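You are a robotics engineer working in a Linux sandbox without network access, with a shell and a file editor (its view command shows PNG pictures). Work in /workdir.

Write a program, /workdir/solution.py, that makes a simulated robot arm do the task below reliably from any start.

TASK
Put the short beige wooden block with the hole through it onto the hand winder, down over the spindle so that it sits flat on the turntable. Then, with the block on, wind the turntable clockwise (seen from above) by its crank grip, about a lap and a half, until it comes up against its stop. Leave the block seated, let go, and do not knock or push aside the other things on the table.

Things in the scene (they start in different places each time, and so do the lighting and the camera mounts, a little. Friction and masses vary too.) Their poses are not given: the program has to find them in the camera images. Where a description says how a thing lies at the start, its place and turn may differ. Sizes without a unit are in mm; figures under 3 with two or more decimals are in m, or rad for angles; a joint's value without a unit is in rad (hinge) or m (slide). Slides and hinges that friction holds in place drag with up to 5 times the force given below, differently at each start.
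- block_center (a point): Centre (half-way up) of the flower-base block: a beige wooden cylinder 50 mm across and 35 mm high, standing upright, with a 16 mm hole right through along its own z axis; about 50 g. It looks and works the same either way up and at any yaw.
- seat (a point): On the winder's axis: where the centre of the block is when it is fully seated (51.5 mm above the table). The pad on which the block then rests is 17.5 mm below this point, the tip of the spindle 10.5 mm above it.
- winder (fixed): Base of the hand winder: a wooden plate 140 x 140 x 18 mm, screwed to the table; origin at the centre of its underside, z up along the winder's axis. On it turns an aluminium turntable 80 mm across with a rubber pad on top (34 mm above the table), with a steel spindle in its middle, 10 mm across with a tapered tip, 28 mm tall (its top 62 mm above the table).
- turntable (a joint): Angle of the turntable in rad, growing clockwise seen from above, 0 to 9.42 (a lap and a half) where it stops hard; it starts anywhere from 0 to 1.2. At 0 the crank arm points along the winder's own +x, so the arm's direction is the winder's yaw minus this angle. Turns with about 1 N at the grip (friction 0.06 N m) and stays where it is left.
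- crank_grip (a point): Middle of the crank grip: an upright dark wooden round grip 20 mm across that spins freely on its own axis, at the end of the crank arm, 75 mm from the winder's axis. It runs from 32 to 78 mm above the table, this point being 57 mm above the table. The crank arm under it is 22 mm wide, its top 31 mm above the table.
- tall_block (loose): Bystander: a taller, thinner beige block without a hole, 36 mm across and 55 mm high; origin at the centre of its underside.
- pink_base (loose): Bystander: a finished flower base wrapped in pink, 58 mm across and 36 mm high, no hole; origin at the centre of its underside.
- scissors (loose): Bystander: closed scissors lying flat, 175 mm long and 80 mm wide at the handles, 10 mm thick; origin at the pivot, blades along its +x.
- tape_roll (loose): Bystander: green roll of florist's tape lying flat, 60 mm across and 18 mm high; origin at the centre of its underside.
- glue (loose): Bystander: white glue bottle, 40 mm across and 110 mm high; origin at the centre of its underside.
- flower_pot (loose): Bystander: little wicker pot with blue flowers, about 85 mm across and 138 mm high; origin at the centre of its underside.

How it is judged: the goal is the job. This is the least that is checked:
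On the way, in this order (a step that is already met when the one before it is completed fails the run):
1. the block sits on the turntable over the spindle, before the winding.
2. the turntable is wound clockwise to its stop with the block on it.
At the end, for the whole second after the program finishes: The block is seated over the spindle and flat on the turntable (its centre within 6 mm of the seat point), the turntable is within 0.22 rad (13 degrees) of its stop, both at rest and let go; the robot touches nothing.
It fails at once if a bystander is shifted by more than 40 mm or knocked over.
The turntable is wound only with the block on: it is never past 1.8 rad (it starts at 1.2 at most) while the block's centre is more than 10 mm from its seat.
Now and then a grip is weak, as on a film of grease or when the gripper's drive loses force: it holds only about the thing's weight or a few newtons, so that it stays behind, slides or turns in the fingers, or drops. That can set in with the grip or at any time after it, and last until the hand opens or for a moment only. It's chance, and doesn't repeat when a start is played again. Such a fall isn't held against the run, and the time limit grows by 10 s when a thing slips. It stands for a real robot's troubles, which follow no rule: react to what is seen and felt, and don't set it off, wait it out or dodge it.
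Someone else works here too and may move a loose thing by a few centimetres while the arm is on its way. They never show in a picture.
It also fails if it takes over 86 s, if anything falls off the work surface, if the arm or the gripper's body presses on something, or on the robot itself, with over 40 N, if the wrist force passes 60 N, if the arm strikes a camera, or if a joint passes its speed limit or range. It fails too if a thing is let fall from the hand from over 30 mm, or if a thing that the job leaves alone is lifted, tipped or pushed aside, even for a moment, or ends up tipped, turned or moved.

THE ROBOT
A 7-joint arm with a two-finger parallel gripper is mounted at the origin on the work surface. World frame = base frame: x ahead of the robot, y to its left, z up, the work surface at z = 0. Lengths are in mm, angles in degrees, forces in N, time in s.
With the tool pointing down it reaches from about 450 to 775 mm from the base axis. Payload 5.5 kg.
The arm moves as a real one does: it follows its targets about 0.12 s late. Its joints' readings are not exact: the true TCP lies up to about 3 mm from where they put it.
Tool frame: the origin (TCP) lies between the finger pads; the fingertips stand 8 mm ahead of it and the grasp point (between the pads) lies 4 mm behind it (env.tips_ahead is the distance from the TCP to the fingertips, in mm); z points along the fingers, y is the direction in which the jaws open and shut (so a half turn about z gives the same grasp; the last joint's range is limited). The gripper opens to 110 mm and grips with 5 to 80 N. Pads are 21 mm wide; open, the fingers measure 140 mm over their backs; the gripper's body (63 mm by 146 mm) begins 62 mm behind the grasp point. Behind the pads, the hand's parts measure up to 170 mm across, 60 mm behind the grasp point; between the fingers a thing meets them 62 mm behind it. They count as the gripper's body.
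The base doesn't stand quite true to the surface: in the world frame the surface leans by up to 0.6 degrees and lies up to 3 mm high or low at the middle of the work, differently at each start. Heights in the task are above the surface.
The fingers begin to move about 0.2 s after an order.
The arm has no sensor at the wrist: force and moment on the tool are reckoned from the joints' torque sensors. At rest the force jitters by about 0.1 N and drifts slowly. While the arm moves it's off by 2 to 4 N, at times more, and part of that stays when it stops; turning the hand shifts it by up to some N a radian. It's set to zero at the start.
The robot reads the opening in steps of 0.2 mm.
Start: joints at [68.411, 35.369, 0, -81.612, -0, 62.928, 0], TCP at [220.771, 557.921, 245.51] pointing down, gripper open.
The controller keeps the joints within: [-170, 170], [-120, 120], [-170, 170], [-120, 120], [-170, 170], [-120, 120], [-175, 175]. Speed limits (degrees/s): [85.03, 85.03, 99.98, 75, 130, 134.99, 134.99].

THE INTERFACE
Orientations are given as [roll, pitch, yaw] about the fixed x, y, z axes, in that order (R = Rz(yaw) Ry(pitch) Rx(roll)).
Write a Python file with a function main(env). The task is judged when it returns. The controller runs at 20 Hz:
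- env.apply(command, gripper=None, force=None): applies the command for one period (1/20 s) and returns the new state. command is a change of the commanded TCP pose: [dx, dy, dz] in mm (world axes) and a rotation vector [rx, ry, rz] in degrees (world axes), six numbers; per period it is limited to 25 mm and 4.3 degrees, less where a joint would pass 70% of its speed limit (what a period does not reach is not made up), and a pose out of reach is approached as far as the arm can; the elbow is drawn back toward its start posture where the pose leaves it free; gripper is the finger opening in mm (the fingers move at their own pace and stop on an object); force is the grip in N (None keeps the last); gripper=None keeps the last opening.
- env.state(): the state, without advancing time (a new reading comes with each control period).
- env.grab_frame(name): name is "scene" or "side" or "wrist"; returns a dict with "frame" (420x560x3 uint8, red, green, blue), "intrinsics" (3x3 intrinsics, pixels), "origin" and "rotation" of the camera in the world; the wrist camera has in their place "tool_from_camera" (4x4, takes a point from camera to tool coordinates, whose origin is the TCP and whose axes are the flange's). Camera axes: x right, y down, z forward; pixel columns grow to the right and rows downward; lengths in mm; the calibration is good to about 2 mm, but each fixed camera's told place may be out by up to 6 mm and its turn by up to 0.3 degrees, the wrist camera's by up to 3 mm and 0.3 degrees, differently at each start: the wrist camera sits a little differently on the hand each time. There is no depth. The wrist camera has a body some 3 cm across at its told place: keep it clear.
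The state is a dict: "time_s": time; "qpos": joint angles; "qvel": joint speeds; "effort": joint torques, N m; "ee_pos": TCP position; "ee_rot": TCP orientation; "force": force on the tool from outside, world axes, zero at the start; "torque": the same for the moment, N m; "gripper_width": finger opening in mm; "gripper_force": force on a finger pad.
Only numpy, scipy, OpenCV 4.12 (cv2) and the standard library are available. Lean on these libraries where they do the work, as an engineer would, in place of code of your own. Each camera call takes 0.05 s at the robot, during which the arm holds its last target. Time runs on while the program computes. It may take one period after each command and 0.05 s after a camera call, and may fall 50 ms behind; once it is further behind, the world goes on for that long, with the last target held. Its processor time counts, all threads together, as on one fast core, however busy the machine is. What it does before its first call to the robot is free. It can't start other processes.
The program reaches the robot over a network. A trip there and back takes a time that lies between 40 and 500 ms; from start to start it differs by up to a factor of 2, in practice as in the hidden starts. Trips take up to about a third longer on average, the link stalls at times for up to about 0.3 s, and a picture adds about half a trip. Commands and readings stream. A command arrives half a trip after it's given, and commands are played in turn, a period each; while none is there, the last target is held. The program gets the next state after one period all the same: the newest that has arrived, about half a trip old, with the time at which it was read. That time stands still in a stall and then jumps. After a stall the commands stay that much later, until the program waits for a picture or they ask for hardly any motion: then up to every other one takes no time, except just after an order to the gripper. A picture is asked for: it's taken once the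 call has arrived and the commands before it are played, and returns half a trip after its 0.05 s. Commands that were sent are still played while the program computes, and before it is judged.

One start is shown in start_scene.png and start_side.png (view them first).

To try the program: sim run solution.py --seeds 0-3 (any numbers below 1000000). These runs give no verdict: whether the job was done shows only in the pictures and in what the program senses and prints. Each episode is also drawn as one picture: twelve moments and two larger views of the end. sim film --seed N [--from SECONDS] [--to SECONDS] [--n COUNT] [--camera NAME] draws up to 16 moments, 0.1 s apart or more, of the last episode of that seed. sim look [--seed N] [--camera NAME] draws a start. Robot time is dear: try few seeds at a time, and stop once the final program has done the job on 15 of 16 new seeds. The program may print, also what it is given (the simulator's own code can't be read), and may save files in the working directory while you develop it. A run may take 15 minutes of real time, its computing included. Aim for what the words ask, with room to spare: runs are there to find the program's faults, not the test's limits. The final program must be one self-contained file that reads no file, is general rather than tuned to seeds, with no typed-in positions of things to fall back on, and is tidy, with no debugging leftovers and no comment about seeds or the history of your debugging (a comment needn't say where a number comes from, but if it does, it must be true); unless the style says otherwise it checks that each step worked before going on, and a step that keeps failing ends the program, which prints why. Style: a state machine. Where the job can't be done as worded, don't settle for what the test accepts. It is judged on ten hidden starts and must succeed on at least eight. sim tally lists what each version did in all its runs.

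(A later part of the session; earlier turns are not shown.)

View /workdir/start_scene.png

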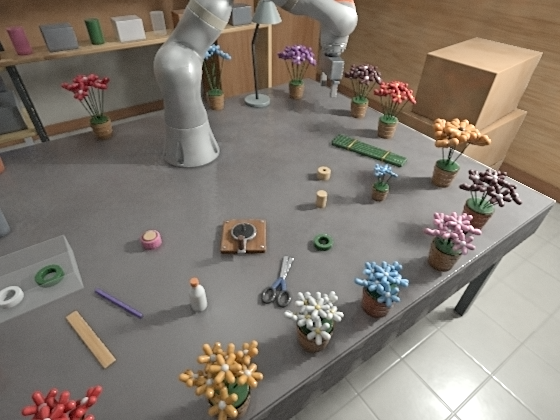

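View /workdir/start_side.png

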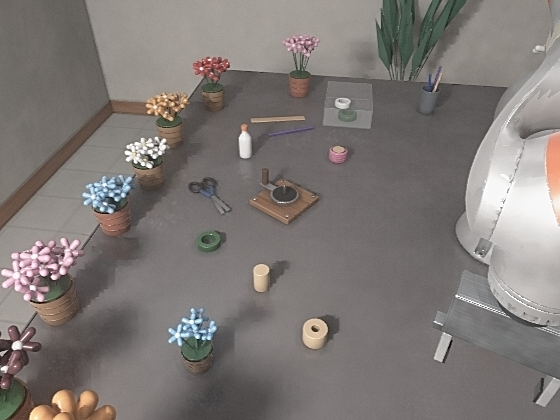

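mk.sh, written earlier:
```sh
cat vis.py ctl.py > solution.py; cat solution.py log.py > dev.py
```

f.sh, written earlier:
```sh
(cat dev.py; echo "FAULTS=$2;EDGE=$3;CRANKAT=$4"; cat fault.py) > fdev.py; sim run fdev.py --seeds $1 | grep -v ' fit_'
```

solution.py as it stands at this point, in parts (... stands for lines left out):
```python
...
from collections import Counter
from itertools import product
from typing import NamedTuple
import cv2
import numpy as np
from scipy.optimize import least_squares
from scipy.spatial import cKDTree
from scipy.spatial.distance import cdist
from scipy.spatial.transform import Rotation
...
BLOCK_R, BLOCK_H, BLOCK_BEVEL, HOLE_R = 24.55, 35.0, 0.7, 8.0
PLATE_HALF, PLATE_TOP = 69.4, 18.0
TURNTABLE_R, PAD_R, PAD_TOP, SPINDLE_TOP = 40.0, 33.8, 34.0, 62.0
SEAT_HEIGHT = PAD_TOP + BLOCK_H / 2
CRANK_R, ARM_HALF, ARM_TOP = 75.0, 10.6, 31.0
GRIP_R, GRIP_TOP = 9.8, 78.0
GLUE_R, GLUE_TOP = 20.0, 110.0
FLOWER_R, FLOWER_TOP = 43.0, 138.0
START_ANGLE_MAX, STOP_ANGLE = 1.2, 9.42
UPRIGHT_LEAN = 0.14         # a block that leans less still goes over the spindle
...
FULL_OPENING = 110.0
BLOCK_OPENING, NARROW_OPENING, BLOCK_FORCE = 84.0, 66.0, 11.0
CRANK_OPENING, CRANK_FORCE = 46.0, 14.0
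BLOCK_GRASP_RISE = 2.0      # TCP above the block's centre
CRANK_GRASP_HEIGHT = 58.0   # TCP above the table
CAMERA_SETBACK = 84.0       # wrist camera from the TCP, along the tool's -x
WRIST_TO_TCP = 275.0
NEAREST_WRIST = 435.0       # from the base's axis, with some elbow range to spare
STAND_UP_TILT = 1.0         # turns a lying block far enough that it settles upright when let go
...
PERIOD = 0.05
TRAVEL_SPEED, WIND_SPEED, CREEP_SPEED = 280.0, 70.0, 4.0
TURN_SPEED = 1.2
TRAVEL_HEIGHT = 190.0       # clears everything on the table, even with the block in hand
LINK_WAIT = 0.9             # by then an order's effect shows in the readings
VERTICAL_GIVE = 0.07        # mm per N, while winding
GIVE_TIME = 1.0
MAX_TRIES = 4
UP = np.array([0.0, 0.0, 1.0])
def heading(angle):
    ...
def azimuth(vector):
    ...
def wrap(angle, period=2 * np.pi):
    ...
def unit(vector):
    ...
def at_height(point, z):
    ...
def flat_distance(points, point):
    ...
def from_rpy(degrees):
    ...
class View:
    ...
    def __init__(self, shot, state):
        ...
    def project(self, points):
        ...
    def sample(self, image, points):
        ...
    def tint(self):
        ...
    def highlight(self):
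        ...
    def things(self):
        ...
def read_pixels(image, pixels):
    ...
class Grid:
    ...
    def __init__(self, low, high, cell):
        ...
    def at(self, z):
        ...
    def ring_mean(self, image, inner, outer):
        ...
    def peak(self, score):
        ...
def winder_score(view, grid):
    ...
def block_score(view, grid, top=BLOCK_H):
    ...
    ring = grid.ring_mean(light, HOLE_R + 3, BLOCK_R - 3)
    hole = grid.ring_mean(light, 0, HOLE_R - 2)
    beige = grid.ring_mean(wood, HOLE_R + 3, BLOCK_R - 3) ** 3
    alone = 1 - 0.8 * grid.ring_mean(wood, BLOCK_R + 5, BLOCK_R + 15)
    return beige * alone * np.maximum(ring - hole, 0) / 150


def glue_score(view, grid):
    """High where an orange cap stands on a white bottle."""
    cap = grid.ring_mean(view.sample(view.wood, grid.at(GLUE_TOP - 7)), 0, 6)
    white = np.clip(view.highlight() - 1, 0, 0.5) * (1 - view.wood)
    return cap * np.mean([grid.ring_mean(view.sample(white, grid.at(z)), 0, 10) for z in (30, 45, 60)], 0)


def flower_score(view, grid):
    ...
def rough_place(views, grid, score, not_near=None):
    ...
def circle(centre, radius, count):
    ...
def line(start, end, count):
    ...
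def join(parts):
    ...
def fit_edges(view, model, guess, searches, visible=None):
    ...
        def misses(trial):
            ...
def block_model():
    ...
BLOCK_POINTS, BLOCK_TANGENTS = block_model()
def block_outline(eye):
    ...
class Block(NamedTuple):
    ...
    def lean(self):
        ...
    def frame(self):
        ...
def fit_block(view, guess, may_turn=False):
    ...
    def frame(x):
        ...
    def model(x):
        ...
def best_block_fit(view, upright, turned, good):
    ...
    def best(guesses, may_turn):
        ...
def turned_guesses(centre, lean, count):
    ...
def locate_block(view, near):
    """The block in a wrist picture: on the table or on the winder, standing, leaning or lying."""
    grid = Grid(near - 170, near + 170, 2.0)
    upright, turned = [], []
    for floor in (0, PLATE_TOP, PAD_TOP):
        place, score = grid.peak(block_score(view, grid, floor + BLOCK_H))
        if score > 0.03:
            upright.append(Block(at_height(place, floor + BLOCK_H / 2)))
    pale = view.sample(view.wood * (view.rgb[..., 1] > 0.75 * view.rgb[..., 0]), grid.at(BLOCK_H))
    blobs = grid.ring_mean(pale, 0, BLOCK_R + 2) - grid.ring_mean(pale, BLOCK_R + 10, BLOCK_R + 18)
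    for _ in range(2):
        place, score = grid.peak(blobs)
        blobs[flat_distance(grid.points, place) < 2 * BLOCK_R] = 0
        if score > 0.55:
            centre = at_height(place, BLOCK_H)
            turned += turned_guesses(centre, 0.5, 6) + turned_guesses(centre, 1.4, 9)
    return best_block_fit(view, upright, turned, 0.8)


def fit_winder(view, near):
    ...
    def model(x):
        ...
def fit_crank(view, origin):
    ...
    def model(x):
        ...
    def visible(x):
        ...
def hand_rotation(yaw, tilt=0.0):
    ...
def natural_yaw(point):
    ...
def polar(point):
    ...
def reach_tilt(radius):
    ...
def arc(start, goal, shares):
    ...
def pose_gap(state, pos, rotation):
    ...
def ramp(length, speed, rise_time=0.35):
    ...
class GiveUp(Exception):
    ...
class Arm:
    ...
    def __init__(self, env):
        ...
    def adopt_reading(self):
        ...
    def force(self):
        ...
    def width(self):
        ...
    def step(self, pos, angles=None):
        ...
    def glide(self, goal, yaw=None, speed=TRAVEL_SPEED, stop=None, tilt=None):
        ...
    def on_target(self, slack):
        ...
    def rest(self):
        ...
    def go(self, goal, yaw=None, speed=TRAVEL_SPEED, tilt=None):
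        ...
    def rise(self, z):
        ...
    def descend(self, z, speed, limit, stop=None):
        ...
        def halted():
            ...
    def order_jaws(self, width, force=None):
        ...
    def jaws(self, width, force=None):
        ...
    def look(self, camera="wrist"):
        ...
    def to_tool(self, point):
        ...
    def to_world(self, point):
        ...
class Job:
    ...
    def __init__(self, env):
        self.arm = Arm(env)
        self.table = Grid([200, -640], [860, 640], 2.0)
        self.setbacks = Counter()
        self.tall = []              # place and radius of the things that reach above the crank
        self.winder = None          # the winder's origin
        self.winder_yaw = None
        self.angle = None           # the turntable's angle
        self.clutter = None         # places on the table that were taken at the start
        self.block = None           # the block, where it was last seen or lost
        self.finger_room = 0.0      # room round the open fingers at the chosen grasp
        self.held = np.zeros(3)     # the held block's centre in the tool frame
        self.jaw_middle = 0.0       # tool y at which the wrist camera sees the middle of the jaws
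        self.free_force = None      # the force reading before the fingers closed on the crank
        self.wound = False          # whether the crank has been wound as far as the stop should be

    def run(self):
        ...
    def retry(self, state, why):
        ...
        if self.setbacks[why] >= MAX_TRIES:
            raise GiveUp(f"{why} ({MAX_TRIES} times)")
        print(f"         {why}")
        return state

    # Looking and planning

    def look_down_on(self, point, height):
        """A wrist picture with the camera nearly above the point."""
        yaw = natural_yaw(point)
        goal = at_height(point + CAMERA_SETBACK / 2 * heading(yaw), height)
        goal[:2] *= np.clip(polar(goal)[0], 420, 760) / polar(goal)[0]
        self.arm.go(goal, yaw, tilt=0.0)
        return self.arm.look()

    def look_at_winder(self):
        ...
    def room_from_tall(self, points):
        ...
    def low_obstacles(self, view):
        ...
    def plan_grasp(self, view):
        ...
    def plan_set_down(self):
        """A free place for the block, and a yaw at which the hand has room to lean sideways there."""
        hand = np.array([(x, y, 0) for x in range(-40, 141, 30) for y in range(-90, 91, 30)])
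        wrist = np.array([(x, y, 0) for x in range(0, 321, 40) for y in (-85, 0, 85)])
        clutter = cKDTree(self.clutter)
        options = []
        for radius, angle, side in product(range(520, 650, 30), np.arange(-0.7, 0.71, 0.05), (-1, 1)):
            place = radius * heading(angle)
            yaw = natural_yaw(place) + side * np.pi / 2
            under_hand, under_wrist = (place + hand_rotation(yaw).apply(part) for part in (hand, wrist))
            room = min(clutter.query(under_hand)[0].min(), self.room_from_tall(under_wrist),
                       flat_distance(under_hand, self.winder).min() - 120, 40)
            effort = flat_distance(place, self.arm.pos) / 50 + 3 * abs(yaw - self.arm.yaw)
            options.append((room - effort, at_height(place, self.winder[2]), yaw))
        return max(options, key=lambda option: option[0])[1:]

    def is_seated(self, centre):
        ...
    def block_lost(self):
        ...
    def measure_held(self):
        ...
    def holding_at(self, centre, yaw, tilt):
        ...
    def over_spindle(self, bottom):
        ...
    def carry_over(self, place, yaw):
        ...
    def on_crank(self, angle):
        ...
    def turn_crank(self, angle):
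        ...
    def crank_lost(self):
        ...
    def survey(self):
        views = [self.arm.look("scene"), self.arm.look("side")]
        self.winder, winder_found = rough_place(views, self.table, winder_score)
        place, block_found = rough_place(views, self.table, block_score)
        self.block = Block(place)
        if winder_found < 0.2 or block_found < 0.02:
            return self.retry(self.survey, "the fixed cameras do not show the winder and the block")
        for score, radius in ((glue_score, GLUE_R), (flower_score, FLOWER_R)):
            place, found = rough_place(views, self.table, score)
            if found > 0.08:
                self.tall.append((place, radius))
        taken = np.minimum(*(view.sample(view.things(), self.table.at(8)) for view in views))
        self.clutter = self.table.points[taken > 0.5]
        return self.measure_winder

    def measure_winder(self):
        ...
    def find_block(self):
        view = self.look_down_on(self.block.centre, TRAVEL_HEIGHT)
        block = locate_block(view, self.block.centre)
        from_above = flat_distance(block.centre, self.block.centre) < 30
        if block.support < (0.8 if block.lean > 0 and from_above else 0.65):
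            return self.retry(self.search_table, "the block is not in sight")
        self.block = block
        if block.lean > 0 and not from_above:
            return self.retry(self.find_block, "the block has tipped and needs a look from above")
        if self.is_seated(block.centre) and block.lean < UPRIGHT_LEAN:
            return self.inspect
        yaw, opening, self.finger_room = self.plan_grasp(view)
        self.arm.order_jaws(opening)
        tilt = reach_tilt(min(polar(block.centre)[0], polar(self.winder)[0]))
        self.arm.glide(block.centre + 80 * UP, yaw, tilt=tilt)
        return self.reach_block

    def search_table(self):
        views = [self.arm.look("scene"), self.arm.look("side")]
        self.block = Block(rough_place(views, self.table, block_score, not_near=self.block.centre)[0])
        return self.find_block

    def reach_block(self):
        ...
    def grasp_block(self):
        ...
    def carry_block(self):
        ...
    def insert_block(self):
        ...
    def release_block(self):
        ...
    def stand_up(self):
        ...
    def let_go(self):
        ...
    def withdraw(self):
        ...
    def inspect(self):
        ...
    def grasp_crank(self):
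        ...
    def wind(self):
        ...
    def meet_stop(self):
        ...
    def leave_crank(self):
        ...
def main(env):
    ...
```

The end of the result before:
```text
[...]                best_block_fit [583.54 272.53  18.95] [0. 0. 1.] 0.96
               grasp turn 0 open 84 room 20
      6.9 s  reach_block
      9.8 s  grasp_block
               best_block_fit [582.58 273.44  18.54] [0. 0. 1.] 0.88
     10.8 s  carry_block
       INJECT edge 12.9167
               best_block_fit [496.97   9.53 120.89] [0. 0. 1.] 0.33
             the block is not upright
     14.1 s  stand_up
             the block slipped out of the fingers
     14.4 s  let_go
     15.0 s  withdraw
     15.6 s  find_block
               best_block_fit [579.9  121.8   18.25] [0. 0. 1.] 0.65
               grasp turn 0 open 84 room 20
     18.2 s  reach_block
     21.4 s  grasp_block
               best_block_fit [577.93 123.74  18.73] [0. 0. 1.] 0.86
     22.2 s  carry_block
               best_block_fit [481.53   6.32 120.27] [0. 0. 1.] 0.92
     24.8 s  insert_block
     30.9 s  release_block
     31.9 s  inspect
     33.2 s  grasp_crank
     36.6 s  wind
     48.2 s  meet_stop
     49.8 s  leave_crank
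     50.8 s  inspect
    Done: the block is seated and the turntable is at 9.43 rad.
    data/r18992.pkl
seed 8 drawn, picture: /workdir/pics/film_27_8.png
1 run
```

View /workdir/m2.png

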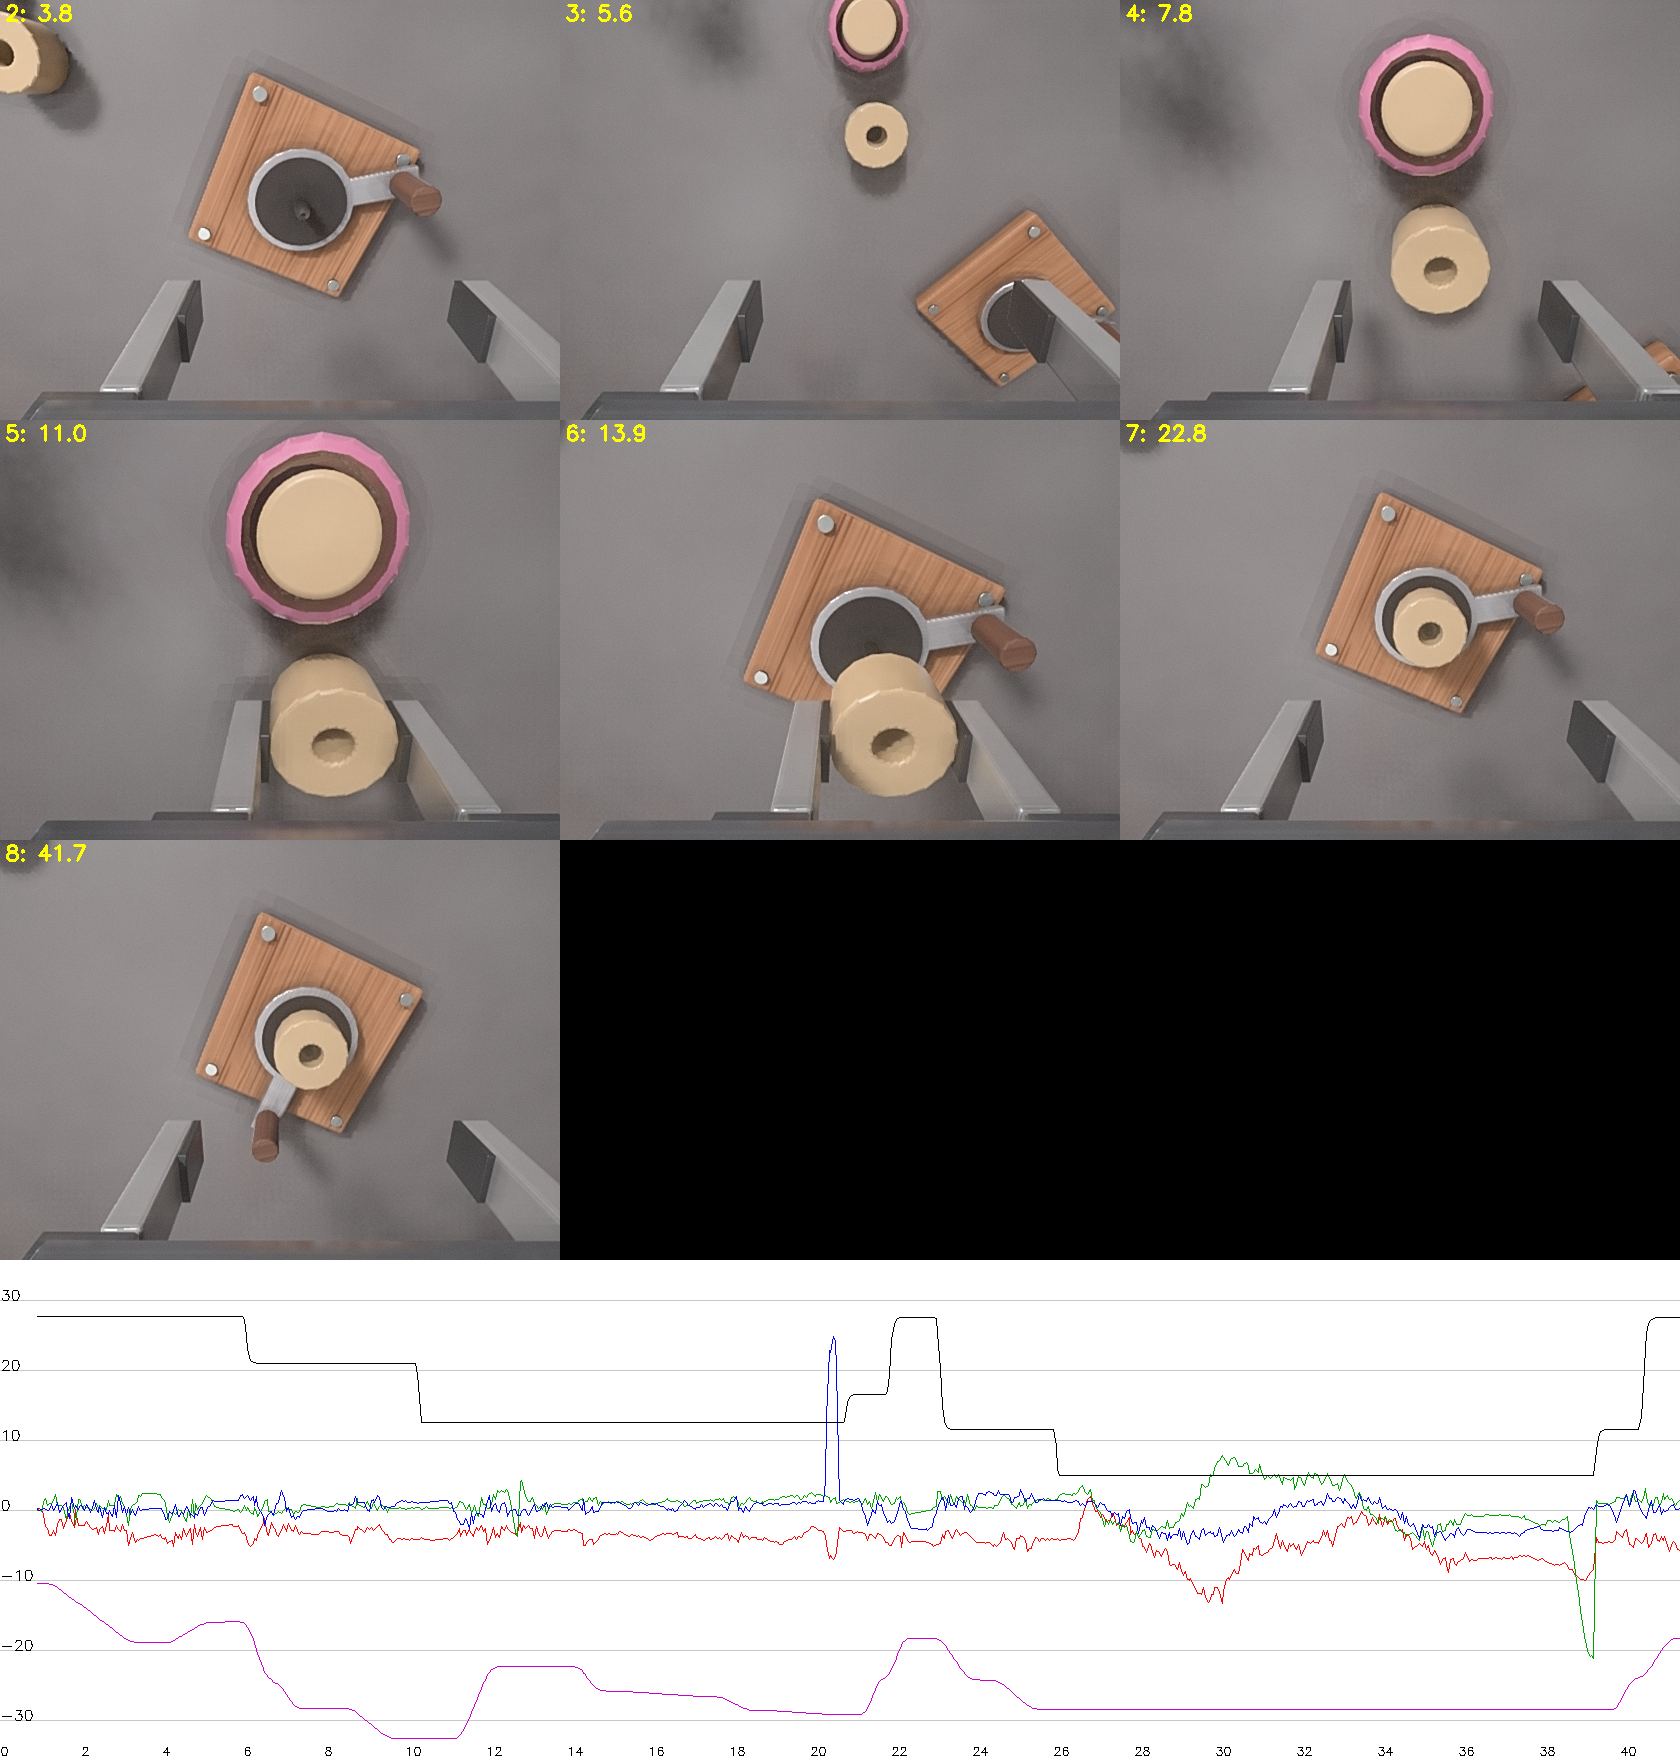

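```bash
cd /workdir; python3 - <<'E'
def rep(a,b):
    global s
    assert s.count(a)==1,a
    s=s.replace(a,b)
s=open('vis.py').read()
i=s.index('    pale = view.sample(');j=s.index('    for _ in range(2):')
s=s[:i]+'    blobs = beige_score(view, grid)\n'+s[j:]
rep('def glue_score(','''def beige_score(view, grid):
    """High where there is a patch of the block's size and colour, however the block lies."""
    pale = view.sample(view.wood * (view.rgb[..., 1] > 0.75 * view.rgb[..., 0]), grid.at(BLOCK_H))
    return grid.ring_mean(pale, 0, BLOCK_R + 2) - grid.ring_mean(pale, BLOCK_R + 10, BLOCK_R + 18)


def glue_score(''')
open('vis.py','w').write(s)
s=open('ctl.py').read()
i=s.index('        from_above = ');j=s.index('        if self.is_seated(block.centre) and')
s=s[:i]+'''        tipped = block.lean > 0
        from_above = flat_distance(block.centre, self.block.centre) < (30 if tipped else 70)
        if block.support < (0.8 if tipped and from_above else 0.6):
            return self.retry(self.search_table, "the block is not in sight")
        self.block = block
        if not from_above:
            return self.retry(self.find_block, "the block needs a look from straight above")
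'''+s[j:]
rep('''        views = [self.arm.look("scene"), self.arm.look("side")]
        self.block = Block(rough_place(views, self.table, block_score, not_near=self.block.centre)[0])
''','''        """Look for the block elsewhere: a ring, or a beige patch that was not there at the start."""
        views = self.look_over_table()
        earlier = dict(zip(views, self.first_views))

        def score(view, grid):
            new_beige = beige_score(view, grid) - np.maximum(beige_score(earlier[view], grid), 0)
            return block_score(view, grid) + np.maximum(new_beige - 0.2, 0)
        self.block = Block(rough_place(views, self.table, score, not_near=self.block.centre)[0])
''')
rep('''        views = [self.arm.look("scene"), self.arm.look("side")]
''','''        views = self.first_views = self.look_over_table()
''')
rep('''    def look_down_on(''','''    def look_over_table(self):
        return [self.arm.look("scene"), self.arm.look("side")]

    def look_down_on(''')
rep('''        taken = np.minimum(*(view.sample(view.things(), self.table.at(8)) for view in views))
        self.clutter = self.table.points[taken > 0.5]
''','')
rep('''        clutter = cKDTree(self.clutter)
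''','''        taken = np.minimum(*(view.sample(view.things(), self.table.at(8)) for view in self.first_views))
        clutter = cKDTree(self.table.points[taken > 0.5])
''')
rep('''        self.clutter = None         # places on the table that were taken at the start
''','')
rep('''        self.tall = [] ''','''        self.first_views = []       # the fixed cameras' pictures of the start
        self.tall = [] ''')
open('ctl.py','w').write(s)
E
sh mk.sh; cp fault.py fault0.py; cat >> fault.py <<'E'
_w=Job.withdraw
def withdraw(s):
    if 'mis' not in _F['done']: _F['done'].add('mis'); s.block=Block(np.array([520.,-200,0]))
    return _w(s)
Job.withdraw=withdraw
E
sh f.sh 14 "['edge']" 130 0; cp fault0.py fault.py; cat solution.py; awk 'length>120' solution.py; python3 -m pyflakes solution.py
```

```text
seed 14: ran (78.23 s, 1.43 s of it while the program computed)
  peaks (forces smoothed over 0.04 s; joint_speed as a share of its limit): {'wrist_N': 22.43, 'joint_speed': 0.57}
  printed:
      0.0 s  survey
      0.4 s  measure_winder
      4.5 s  find_block
               best_block_fit [542.97 186.02  18.08] [0. 0. 1.] 0.96
               grasp turn -5 open 84 room 20
      7.4 s  reach_block
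     10.3 s  grasp_block
               best_block_fit [542.17 184.98  17.83] [0. 0. 1.] 0.93
     11.2 s  carry_block
       INJECT edge 13.2167
               best_block_fit [ 588.28 -137.13  100.98] [0. 0. 1.] 0.26
             the block slipped out of the fingers
     14.4 s  let_go
     15.1 s  withdraw
     15.7 s  find_block
               best_block_fit [637.23 -22.79  23.61] [0.49 0.87 0.01] 0.93
             the block needs a look from straight above
     17.5 s  find_block
               best_block_fit [634.95 -23.76  27.22] [0.48 0.87 0.02] 1.0
               grasp turn 65 open 84 room 20
     21.1 s  reach_block
     24.3 s  grasp_block
             the block is not upright
     25.0 s  stand_up
     35.6 s  let_go
     36.2 s  withdraw
     37.1 s  find_block
               best_block_fit [395.82 338.2   17.32] [0. 0. 1.] 0.99
               grasp turn 0 open 84 room 20
     42.0 s  reach_block
     45.0 s  grasp_block
               best_block_fit [395.67 336.92  16.5 ] [0. 0. 1.] 0.99
     46.2 s  carry_block
               best_block_fit [ 605.73 -135.55  121.32] [0. 0. 1.] 0.85
     50.5 s  insert_block
     56.8 s  release_block
     57.8 s  inspect
     59.1 s  grasp_crank
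     62.5 s  wind
     73.2 s  meet_stop
     74.7 s  leave_crank
     75.7 s  inspect
    Done: the block is seated and the turntable is at 9.42 rad.
    data/r97931.pkl
seed 14 drawn, picture: /workdir/pics/film_28_14.png
1 run
"""Put the holed block on the hand winder, then crank the turntable to its stop.

The fixed cameras give rough places, the wrist camera exact ones (by fitting the
known shapes to the edges in its pictures). The job is run as a state machine.
Lengths are in mm, forces in N and angles in rad.
"""
from collections import Counter
from itertools import product
from typing import NamedTuple

import cv2
import numpy as np
from scipy.optimize import least_squares
from scipy.spatial import cKDTree
from scipy.spatial.distance import cdist
from scipy.spatial.transform import Rotation

cv2.setNumThreads(1)

# The things. Heights are above the table; widths are those of the outlines in the
# pictures, which rounded edges make a little smaller than the nominal ones.
BLOCK_R, BLOCK_H, BLOCK_BEVEL, HOLE_R = 24.55, 35.0, 0.7, 8.0
PLATE_HALF, PLATE_TOP = 69.4, 18.0
TURNTABLE_R, PAD_R, PAD_TOP, SPINDLE_TOP = 40.0, 33.8, 34.0, 62.0
SEAT_HEIGHT = PAD_TOP + BLOCK_H / 2
CRANK_R, ARM_HALF, ARM_TOP = 75.0, 10.6, 31.0
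GRIP_R, GRIP_TOP = 9.8, 78.0
GLUE_R, GLUE_TOP = 20.0, 110.0
FLOWER_R, FLOWER_TOP = 43.0, 138.0
START_ANGLE_MAX, STOP_ANGLE = 1.2, 9.42
UPRIGHT_LEAN = 0.14         # a block that leans less still goes over the spindle

# The hand. The grips are light, so that the pads slide before forces grow large.
FULL_OPENING = 110.0
BLOCK_OPENING, NARROW_OPENING, BLOCK_FORCE = 84.0, 66.0, 11.0
CRANK_OPENING, CRANK_FORCE = 46.0, 14.0
BLOCK_GRASP_RISE = 2.0      # TCP above the block's centre
CRANK_GRASP_HEIGHT = 58.0   # TCP above the table
CAMERA_SETBACK = 84.0       # wrist camera from the TCP, along the tool's -x
WRIST_TO_TCP = 275.0
NEAREST_WRIST = 435.0       # from the base's axis, with some elbow range to spare
STAND_UP_TILT = 1.0         # turns a lying block far enough that it settles upright when let go

# Motion.
PERIOD = 0.05
TRAVEL_SPEED, WIND_SPEED, CREEP_SPEED = 280.0, 70.0, 4.0
TURN_SPEED = 1.2
TRAVEL_HEIGHT = 190.0       # clears everything on the table, even with the block in hand
LINK_WAIT = 0.9             # by then an order's effect shows in the readings
VERTICAL_GIVE = 0.07        # mm per N, while winding
GIVE_TIME = 1.0
MAX_TRIES = 4

UP = np.array([0.0, 0.0, 1.0])


def heading(angle):
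    """Horizontal unit vector(s) at the given angle(s) from +x."""
    return np.stack([np.cos(angle), np.sin(angle), np.zeros_like(angle)], -1)


def azimuth(vector):
    return np.arctan2(vector[1], vector[0])


def wrap(angle, period=2 * np.pi):
    return (angle + period / 2) % period - period / 2


def unit(vector):
    return vector / np.linalg.norm(vector, axis=-1, keepdims=True)


def at_height(point, z):
    return np.array([point[0], point[1], z])


def flat_distance(points, point):
    return np.linalg.norm((points - point)[..., :2], axis=-1)


def from_rpy(degrees):
    return Rotation.from_euler("xyz", degrees, degrees=True)


# ---------------------------------------------------------------- pictures

class View:
    """A picture with the pose of the camera that took it."""

    def __init__(self, shot, state):
        self.rgb = shot["frame"].astype(np.float32)
        self.intrinsics = np.asarray(shot["intrinsics"])
        if "tool_from_camera" in shot:
            mount, tool = np.asarray(shot["tool_from_camera"]), from_rpy(state["ee_rot"])
            self.rotation = tool.as_matrix() @ mount[:3, :3]
            self.origin = state["ee_pos"] + tool.apply(mount[:3, 3])
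        else:
            self.rotation = from_rpy(shot["rotation"]).as_matrix()
            self.origin = np.asarray(shot["origin"])
        self.light = self.rgb.mean(-1)
        red, green, blue = cv2.split(cv2.GaussianBlur(self.rgb, (0, 0), 0.8))
        self.wood = (red > green) * np.clip(
            5 * np.minimum(red - blue, 3 * (green - blue)) / (red + 20), 0, 1)
        self.lab = cv2.cvtColor(self.rgb / 255, cv2.COLOR_RGB2Lab) * np.float32([1, 2, 2])

    def project(self, points):
        pixels = (points - self.origin) @ self.rotation @ self.intrinsics.T
        return pixels[..., :2] / pixels[..., 2:]

    def sample(self, image, points):
        """Values of an image of this view at a 2-D array of world points."""
        return read_pixels(image, self.project(points))

    def tint(self):
        """How each pixel's colour differs from the bare table's, whatever its brightness."""
        rgb = cv2.GaussianBlur(self.rgb, (0, 0), 1.0)
        tint = (rgb - rgb.mean(-1, keepdims=True)) / (rgb.sum(-1, keepdims=True) + 30)
        return tint - np.median(tint[::4, ::4], axis=(0, 1))

    def highlight(self):
        """Each pixel's brightness over that of its surroundings."""
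        return self.light / np.maximum(cv2.medianBlur(self.light.astype(np.uint8), 61), 1)

    def things(self):
        """1 where the picture is more colourful or brighter than the bare table."""
        coloured = np.linalg.norm(self.tint(), axis=-1) > 0.035
        mask = (coloured | (self.highlight() > 1.3)).astype(np.float32)
        return cv2.morphologyEx(mask, cv2.MORPH_OPEN, np.ones((3, 3)))


def read_pixels(image, pixels):
    return cv2.remap(image, pixels.astype(np.float32), None, cv2.INTER_LINEAR)


class Grid:
    """A top-down raster over part of the table."""

    def __init__(self, low, high, cell):
        self.cell = cell
        axes = [np.arange(low[k], high[k], cell) for k in (0, 1)]
        x, y = np.meshgrid(*axes, indexing="ij")
        self.points = np.stack([x, y, np.zeros_like(x)], -1)

    def at(self, z):
        return self.points + z * UP

    def ring_mean(self, image, inner, outer):
        n = int(outer / self.cell)
        radius = np.hypot(*np.mgrid[-n:n + 1, -n:n + 1]) * self.cell
        kernel = ((radius >= inner) & (radius <= outer)).astype(np.float32)
        return cv2.filter2D(image, -1, kernel / kernel.sum())

    def peak(self, score):
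        index = np.unravel_index(np.argmax(score), score.shape)
        return self.points[index].copy(), score[index]


def winder_score(view, grid):
    """High where a dark disc lies in the middle of a wooden plate."""
    plate = grid.ring_mean(view.sample(view.wood, grid.at(PLATE_TOP)), 48, 68)
    pad = grid.ring_mean(view.sample(view.wood, grid.at(PAD_TOP)), 0, PAD_R - 2)
    return plate - pad


def block_score(view, grid, top=BLOCK_H):
    """High where a pale wooden ring with a darker middle lies at the given height."""
    wood, light = (view.sample(image, grid.at(top)) for image in (view.wood, view.light))
    ring = grid.ring_mean(light, HOLE_R + 3, BLOCK_R - 3)
    hole = grid.ring_mean(light, 0, HOLE_R - 2)
    beige = grid.ring_mean(wood, HOLE_R + 3, BLOCK_R - 3) ** 3
    alone = 1 - 0.8 * grid.ring_mean(wood, BLOCK_R + 5, BLOCK_R + 15)
    return beige * alone * np.maximum(ring - hole, 0) / 150


def beige_score(view, grid):
    """High where there is a patch of the block's size and colour, however the block lies."""
    pale = view.sample(view.wood * (view.rgb[..., 1] > 0.75 * view.rgb[..., 0]), grid.at(BLOCK_H))
    return grid.ring_mean(pale, 0, BLOCK_R + 2) - grid.ring_mean(pale, BLOCK_R + 10, BLOCK_R + 18)


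def glue_score(view, grid):
    """High where an orange cap stands on a white bottle."""
    cap = grid.ring_mean(view.sample(view.wood, grid.at(GLUE_TOP - 7)), 0, 6)
    white = np.clip(view.highlight() - 1, 0, 0.5) * (1 - view.wood)
    return cap * np.mean([grid.ring_mean(view.sample(white, grid.at(z)), 0, 10) for z in (30, 45, 60)], 0)


def flower_score(view, grid):
    """High where there are blue flowers."""
    red, green, blue = cv2.split(view.tint())
    blueness = np.clip(20 * np.minimum(blue - red, 3 * (green - red)), 0, 1)
    return grid.ring_mean(view.sample(blueness, grid.at(FLOWER_TOP - 18)), 0, FLOWER_R)


def rough_place(views, grid, score, not_near=None):
    """The place where the views agree best, allowing for their calibration errors."""
    slack = np.ones((7, 7))
    maps = [cv2.dilate(np.maximum(score(view, grid), 0), slack) for view in views]
    agreed = cv2.GaussianBlur(np.mean(np.sqrt(maps), 0) ** 2, (0, 0), 2)
    if not_near is not None:
        agreed[flat_distance(grid.points, not_near) < 60] = 0
    return grid.peak(agreed)


# ---------------------------------------------------------------- shape fitting

def circle(centre, radius, count):
    """Points on a level circle and its tangents there."""
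    outward = heading(np.linspace(0, 2 * np.pi, count, endpoint=False))
    return centre + radius * outward, np.cross(UP, outward)


def line(start, end, count):
    return np.linspace(start, end, count), np.tile(unit(end - start), (count, 1))


def join(parts):
    return tuple(np.vstack(column) for column in zip(*parts))


def fit_edges(view, model, guess, searches, visible=None):
    """Move a model's edges onto the picture's.

    model(x) gives edge points and tangents, visible(x) those of them to use, and
    searches how far (pixels) to look across the edges in each round. Returns the
    fitted x and the share of the points that ended up on an edge.
    """
    x = np.array(guess, float)
    for reach in searches:
        use = visible(x) if visible else slice(None)
        points, tangents = (part[use] for part in model(x))
        pixels = view.project(points)
        normals = unit(view.project(points + tangents) - pixels)[:, ::-1] * [1, -1]
        offsets = np.arange(-reach - 1, reach + 1.01, 0.25)
        profile = read_pixels(view.lab, pixels[:, None] + offsets[:, None] * normals[:, None])
        contrast = np.linalg.norm(profile[:, 8:] - profile[:, :-8], axis=-1)
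        found = contrast.max(1) > 7
        if found.sum() < 3 * len(x):
            return x, 0.0
        edges = pixels + offsets[4:-4][contrast.argmax(1), None] * normals

        def misses(trial):
            return ((view.project(model(trial)[0][use]) - edges) * normals).sum(1)[found]
        result = least_squares(misses, x, loss="cauchy", f_scale=0.25 * reach, x_scale="jac",
                               max_nfev=8, ftol=1e-4)
        x = result.x
    return x, np.sum(np.abs(result.fun) < 1.5) / len(points)


def block_model():
    """Edge points and tangents in the block's own frame: two rims, two holes, lines along the wall."""
    half = (BLOCK_H / 2 - BLOCK_BEVEL) * UP
    rims = [circle(end, BLOCK_R, 48) for end in (half, -half)]
    holes = [circle(end, HOLE_R, 24) for end in (half, -half)]
    wall = [line(point - 0.8 * half, point + 0.8 * half, 8) for point in circle(0, BLOCK_R, 48)[0]]
    return join(rims + holes + wall)


BLOCK_POINTS, BLOCK_TANGENTS = block_model()


def block_outline(eye):
    """Which BLOCK_POINTS lie on the outline or round a hole in sight, from an eye in the block's frame."""
    wall_seen = circle(0, 1, 48)[0] @ eye > BLOCK_R
    ends = (1, -1)
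    rims = [wall_seen != (end * eye[2] > BLOCK_H / 2) for end in ends]
    holes = [np.full(24, end * unit(eye)[2] > 0.5) for end in ends]
    sides = (wall_seen != np.roll(wall_seen, 1)) & (abs(unit(eye)[2]) < 0.75)
    return np.concatenate(rims + holes + [np.repeat(sides, 8)])


class Block(NamedTuple):
    centre: np.ndarray
    axis: np.ndarray = UP
    support: float = 0.0

    @property
    def lean(self):
        return np.arccos(min(1.0, abs(self.axis[2])))

    @property
    def frame(self):
        return Rotation.align_vectors(self.axis, UP)[0]


def fit_block(view, guess, may_turn=False):
    """Fit the block's centre, and its axis too if it may have turned."""
    start = guess.frame

    def frame(x):
        return start * Rotation.from_rotvec([x[3], x[4], 0]) if may_turn else start

    def model(x):
        return x[:3] + frame(x).apply(BLOCK_POINTS), frame(x).apply(BLOCK_TANGENTS)
    x, support = fit_edges(view, model, [*guess.centre, 0, 0] if may_turn else guess.centre, (12, 6, 3, 2),
                           lambda x: block_outline(frame(x).inv().apply(view.origin - x[:3])))
    plausible = np.linalg.norm(x[:3] - guess.centre) < 45 and x[2] > 5
    return Block(x[:3], frame(x).apply(UP), support if plausible else 0.0)


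def best_block_fit(view, upright, turned, good):
    """The best fit from the upright guesses, unless it is poor and a turned guess does much better."""
    def best(guesses, may_turn):
        fits = (fit_block(view, guess, may_turn) for guess in guesses)
        return max(fits, key=lambda fit: fit.support, default=Block(np.zeros(3)))
    standing = best(upright, False)
    if standing.support >= good:
        return standing
    other = best(turned, True)
    return other if other.support > standing.support + 0.15 else standing


def turned_guesses(centre, lean, count):
    """Blocks that lean by the same angle in all directions."""
    sides = np.linspace(0, 2 * np.pi, count, endpoint=False)
    return [Block(centre, np.sin(lean) * side + np.cos(lean) * UP) for side in heading(sides)]


def locate_block(view, near):
    """The block in a wrist picture: on the table or on the winder, standing, leaning or lying."""
    grid = Grid(near - 170, near + 170, 2.0)
    upright, turned = [], []
    for floor in (0, PLATE_TOP, PAD_TOP):
        place, score = grid.peak(block_score(view, grid, floor + BLOCK_H))
        if score > 0.03:
< truncated lines 376-655 >
...er's upper parts count
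            from_axis = flat_distance(grid.points, self.winder)
            crank = heading(self.winder_yaw - self.angle)
            taken &= from_axis > PLATE_HALF * np.sqrt(2) + 10
            taken |= from_axis < (TURNTABLE_R if tips < PAD_TOP + 3 else HOLE_R)
            for radius in (45, 60, CRANK_R) if tips < ARM_TOP + 3 else (CRANK_R,):
                taken |= flat_distance(grid.points, self.winder + radius * crank) < ARM_HALF + 3
        return grid.points[taken]

    def plan_grasp(self, view):
        """The yaw and opening that leave the hand most room, and the fingers' room there."""
        centre, low = self.block.centre, self.low_obstacles(view)[:, :2]
        body = [(x, y, 0) for x in (-32, 32) for y in (-85, -40, 40, 85)] + [(-CAMERA_SETBACK - 15, 22, 0)]
        widest = 90 if polar(centre)[0] > NEAREST_WRIST - 15 else 45    # a lean only helps if it is outward
        options = []
        for turn, opening in product(np.radians(np.arange(-widest, widest + 1, 5)), (BLOCK_OPENING, NARROW_OPENING)):
            yaw = natural_yaw(centre) + turn
            hand = hand_rotation(yaw)
            fingers = [(x, side * (opening / 2 + y), 0) for x in (-11, 11) for y in (0, 15) for side in (-1, 1)]
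            finger_room = cdist((centre + hand.apply(fingers))[:, :2], low).min(initial=20)
            body_room = min(self.room_from_tall(centre + hand.apply(body)), 30)
            pads_askew = abs(hand.apply([0, 1, 0]) @ self.block.axis)
            merit = finger_room + body_room + 0.4 * opening - 4 * abs(turn) - 100 * pads_askew
            options.append((merit, yaw, opening, finger_room))
        return max(options)[1:]

    def plan_set_down(self):
        """A free place for the block, and a yaw at which the hand has room to lean sideways there."""
        hand = np.array([(x, y, 0) for x in range(-40, 141, 30) for y in range(-90, 91, 30)])
        wrist = np.array([(x, y, 0) for x in range(0, 321, 40) for y in (-85, 0, 85)])
        taken = np.minimum(*(view.sample(view.things(), self.table.at(8)) for view in self.first_views))
        clutter = cKDTree(self.table.points[taken > 0.5])
        options = []
        for radius, angle, side in product(range(520, 650, 30), np.arange(-0.7, 0.71, 0.05), (-1, 1)):
            place = radius * heading(angle)
            yaw = natural_yaw(place) + side * np.pi / 2
            under_hand, under_wrist = (place + hand_rotation(yaw).apply(part) for part in (hand, wrist))
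            room = min(clutter.query(under_hand)[0].min(), self.room_from_tall(under_wrist),
                       flat_distance(under_hand, self.winder).min() - 120, 40)
            effort = flat_distance(place, self.arm.pos) / 50 + 3 * abs(yaw - self.arm.yaw)
            options.append((room - effort, at_height(place, self.winder[2]), yaw))
        return max(options, key=lambda option: option[0])[1:]

    def is_seated(self, centre):
        seat = self.winder + SEAT_HEIGHT * UP
        return flat_distance(centre, seat) < 6 and abs(centre[2] - seat[2]) < 7

    # Handling the block and the crank

    def block_lost(self):
        return not 2 * BLOCK_R - 3 < self.arm.width < 2 * BLOCK_R + 12

    def measure_held(self):
        """Find the block, which may have slid, between the fingers. True if it is there, upright."""
        view, expected = self.arm.look(), self.arm.to_world(self.held)
        block = best_block_fit(view, [Block(expected - slid * UP) for slid in (0, 8, 16)],
                               turned_guesses(expected, 0.4, 8), 0.7)
        if block.support < 0.45 or self.block_lost():
            return False
        self.held = self.arm.to_tool(block.centre)
        return block.lean < UPRIGHT_LEAN

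    def holding_at(self, centre, yaw, tilt):
        """The TCP position that puts the held block's centre at a point."""
        return centre - hand_rotation(yaw, tilt).apply(self.held)

    def over_spindle(self, bottom):
        """The TCP position that has the held block on the winder's axis, its underside at a height."""
        return self.holding_at(self.winder + (bottom + BLOCK_H / 2) * UP, self.arm.yaw, self.arm.tilt)

    def carry_over(self, place, yaw):
        """Carry the block to above a place, no higher than need be. False if it got lost."""
        arm = self.arm
        goal = self.holding_at(at_height(place, self.winder[2] + GRIP_TOP + 22 + BLOCK_H / 2), yaw, arm.tilt)
        if self.room_from_tall(arc(arm.pos, goal, np.linspace(0, 1, 60))) < 60:
            goal[2] = TRAVEL_HEIGHT
        if (arm.glide(at_height(arm.pos, goal[2]), speed=150, stop=self.block_lost)
                and arm.glide(goal, yaw, 250, self.block_lost)):
            arm.go(goal, yaw)
        self.block = self.block._replace(centre=arm.to_world(self.held))
        return not self.block_lost()

    def on_crank(self, angle):
        """The TCP position that has the crank grip between the pads at a turntable angle."""
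        grip = self.winder + CRANK_GRASP_HEIGHT * UP + CRANK_R * heading(self.winder_yaw - angle)
        return grip - hand_rotation(natural_yaw(self.winder)).apply([0, self.jaw_middle, 0])

    def turn_crank(self, angle):
        """One period of winding. The hand gives way up and down, as the table may lean."""
        arm, goal = self.arm, self.on_crank(angle)
        relieved = goal[2] + VERTICAL_GIVE * (arm.force - self.free_force)[2]
        arm.step(at_height(goal, arm.pos[2] + (relieved - arm.pos[2]) * PERIOD / GIVE_TIME))
        self.angle = angle

    def crank_lost(self):
        return abs(self.arm.width - 2 * GRIP_R) > 4

    # States

    def survey(self):
        views = self.first_views = self.look_over_table()
        self.winder, winder_found = rough_place(views, self.table, winder_score)
        place, block_found = rough_place(views, self.table, block_score)
        self.block = Block(place)
        if winder_found < 0.2 or block_found < 0.02:
            return self.retry(self.survey, "the fixed cameras do not show the winder and the block")
        for score, radius in ((glue_score, GLUE_R), (flower_score, FLOWER_R)):
            place, found = rough_place(views, self.table, score)
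            if found > 0.08:
                self.tall.append((place, radius))
        return self.measure_winder

    def measure_winder(self):
        view = self.look_at_winder()
        origin, yaw, plate_support = fit_winder(view, self.winder)
        crank, crank_support = fit_crank(view, origin)
        if plate_support < 0.55 or crank_support < 0.3 or abs(origin[2]) > 20:
            return self.retry(self.measure_winder, "the winder does not fit its picture")
        # The turntable starts within less than a quarter turn, which settles the square plate's yaw.
        self.angle = wrap(yaw - crank - START_ANGLE_MAX / 2, np.pi / 2) + START_ANGLE_MAX / 2
        self.winder, self.winder_yaw = origin, crank + self.angle
        return self.find_block

    def find_block(self):
        view = self.look_down_on(self.block.centre, TRAVEL_HEIGHT)
        block = locate_block(view, self.block.centre)
        tipped = block.lean > 0
        from_above = flat_distance(block.centre, self.block.centre) < (30 if tipped else 70)
        if block.support < (0.8 if tipped and from_above else 0.6):
            return self.retry(self.search_table, "the block is not in sight")
        self.block = block
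        if not from_above:
            return self.retry(self.find_block, "the block needs a look from straight above")
        if self.is_seated(block.centre) and block.lean < UPRIGHT_LEAN:
            return self.inspect
        yaw, opening, self.finger_room = self.plan_grasp(view)
        self.arm.order_jaws(opening)
        tilt = reach_tilt(min(polar(block.centre)[0], polar(self.winder)[0]))
        self.arm.glide(block.centre + 80 * UP, yaw, tilt=tilt)
        return self.reach_block

    def search_table(self):
        """Look for the block elsewhere: a ring, or a beige patch that was not there at the start."""
        views = self.look_over_table()
        earlier = dict(zip(views, self.first_views))

        def score(view, grid):
            new_beige = beige_score(view, grid) - np.maximum(beige_score(earlier[view], grid), 0)
            return block_score(view, grid) + np.maximum(new_beige - 0.2, 0)
        self.block = Block(rough_place(views, self.table, score, not_near=self.block.centre)[0])
        return self.find_block

    def reach_block(self):
        """Look once more from just above the block, then bring the fingers down beside it."""
        arm, expected = self.arm, self.block
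        arm.go(expected.centre + (BLOCK_R + 20) * UP, speed=120)
        self.block = fit_block(arm.look(), expected, may_turn=expected.lean > 0)
        centre = self.block.centre
        if self.block.support < 0.55 or np.linalg.norm(centre - expected.centre) > 12:
            self.block = expected
            return self.retry(self.withdraw, "the block is not where it was")
        arm.glide(at_height(centre, arm.pos[2]))
        if not arm.descend(centre[2] + BLOCK_GRASP_RISE, 50 if self.finger_room > 6 else 2 * CREEP_SPEED, 8):
            return self.retry(self.withdraw, "the fingers met something beside the block")
        return self.grasp_block

    def grasp_block(self):
        self.arm.jaws(0, BLOCK_FORCE)
        if self.block_lost():
            return self.retry(self.let_go, "the fingers did not close on the block")
        self.held = self.arm.to_tool(self.block.centre)
        if self.block.lean >= UPRIGHT_LEAN:
            return self.retry(self.stand_up, "the block is not upright")
        if self.measure_held():
            self.jaw_middle = self.held[1]
        return self.carry_block

    def carry_block(self):
        if self.carry_over(self.winder, natural_yaw(self.winder)) and self.measure_held():
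            return self.insert_block
        if self.block_lost():
            return self.retry(self.let_go, "the block slipped out of the fingers")
        return self.retry(self.stand_up, "the block is not upright")

    def insert_block(self):
        """Lower the block: slowly while the spindle enters the hole, and slowly onto the pad."""
        arm = self.arm
        arm.go(self.over_spindle(SPINDLE_TOP + 3), speed=120)
        entered = all(arm.descend(self.over_spindle(bottom)[2], speed, 8, self.block_lost)
                      for bottom, speed in ((SPINDLE_TOP - 5, CREEP_SPEED), (PAD_TOP + 3, 30)))
        if entered:
            felt_pad = not arm.descend(self.over_spindle(PAD_TOP - 4)[2], CREEP_SPEED, 5)
            if felt_pad or (self.measure_held() and self.is_seated(arm.to_world(self.held))):
                return self.release_block
        if self.block_lost():
            return self.retry(self.let_go, "the block slipped out of the fingers")
        return self.retry(self.carry_block, "the block did not go down over the spindle")

    def release_block(self):
        self.arm.jaws(NARROW_OPENING)
        self.arm.rise(self.winder[2] + GRIP_TOP + 25)
        return self.inspect

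    def stand_up(self):
        """Set a crooked or lying block down in a free place so that it settles upright."""
        arm = self.arm
        place, yaw = self.plan_set_down()
        tilt = STAND_UP_TILT if self.block.lean > 0.7 else 0.0
        if not self.carry_over(place, yaw):
            return self.retry(self.let_go, "the block slipped out of the fingers")
        arm.go(self.holding_at(place + 60 * UP, yaw, tilt), speed=120, tilt=tilt)
        for height, speed in ((38, 25), (12, 2 * CREEP_SPEED)):
            if not arm.descend(self.holding_at(place + height * UP, yaw, tilt)[2], speed, 5, self.block_lost):
                break
        self.block = Block(place)
        return self.let_go

    def let_go(self):
        self.arm.jaws(NARROW_OPENING)
        return self.withdraw

    def withdraw(self):
        self.arm.rise(TRAVEL_HEIGHT)
        self.arm.order_jaws(FULL_OPENING)
        return self.find_block

    def inspect(self):
        """Check the block's seat and read the turntable's angle."""
        self.arm.order_jaws(FULL_OPENING)
        view = self.look_at_winder()
        block = fit_block(view, Block(self.winder + SEAT_HEIGHT * UP))
        if block.support < 0.5 or not self.is_seated(block.centre):
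            self.block = Block(self.winder)
            return self.retry(self.find_block, "the block is not seated")
        crank, support = fit_crank(view, self.winder)
        if support < 0.3:
            return self.retry(self.inspect, "the crank does not fit its picture")
        self.angle += wrap(self.winder_yaw - crank - self.angle)
        if STOP_ANGLE - self.angle < 0.04:
            print(f"Done: the block is seated and the turntable is at {self.angle:.2f} rad.")
            return None
        if self.wound:
            return self.retry(self.grasp_crank, "the turntable is short of its stop")
        return self.grasp_crank

    def grasp_crank(self):
        arm = self.arm
        grip = self.on_crank(self.angle)
        arm.order_jaws(CRANK_OPENING)
        arm.go(at_height(grip, self.winder[2] + GRIP_TOP + 22), tilt=reach_tilt(polar(self.winder)[0] - CRANK_R))
        arm.jaws(CRANK_OPENING)
        if not arm.descend(grip[2], 50, 8):
            return self.retry(self.leave_crank, "the fingers met something beside the crank grip")
        self.free_force = arm.force
        arm.jaws(0, CRANK_FORCE)
        if self.crank_lost():
            return self.retry(self.leave_crank, "the fingers did not close on the crank grip")
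        return self.wind

    def wind(self):
        """Lead the grip round to just before the stop. It spins freely, so the hand keeps its yaw."""
        arm = self.arm
        start, span = self.angle, max(0.0, STOP_ANGLE - 0.06 - self.angle)
        for share in ramp(CRANK_R * span, WIND_SPEED, 0.6):
            self.turn_crank(start + share * span)
            if self.crank_lost():
                return self.retry(self.leave_crank, "the crank grip slipped out of the fingers")
            if np.linalg.norm(arm.force - self.free_force) > 30:
                return self.retry(self.leave_crank, "the crank strains against the hand")
        arm.rest()
        return self.meet_stop

    def meet_stop(self):
        """Creep on until the stop pushes back."""
        arm = self.arm
        backward = heading(self.winder_yaw - STOP_ANGLE + np.pi / 2)
        drag = arm.force @ backward
        while self.angle < STOP_ANGLE + 0.1 and arm.force @ backward - drag < 6:
            self.turn_crank(self.angle + CREEP_SPEED * PERIOD / CRANK_R)
        self.wound = True
        return self.leave_crank

    def leave_crank(self):
        self.arm.jaws(CRANK_OPENING)
        self.arm.rise(self.winder[2] + GRIP_TOP + 25)
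        return self.inspect


def main(env):
    job = Job(env)
    try:
        job.run()
    except GiveUp as reason:
        print(f"Giving up: {reason}.")
        job.arm.rest()
```

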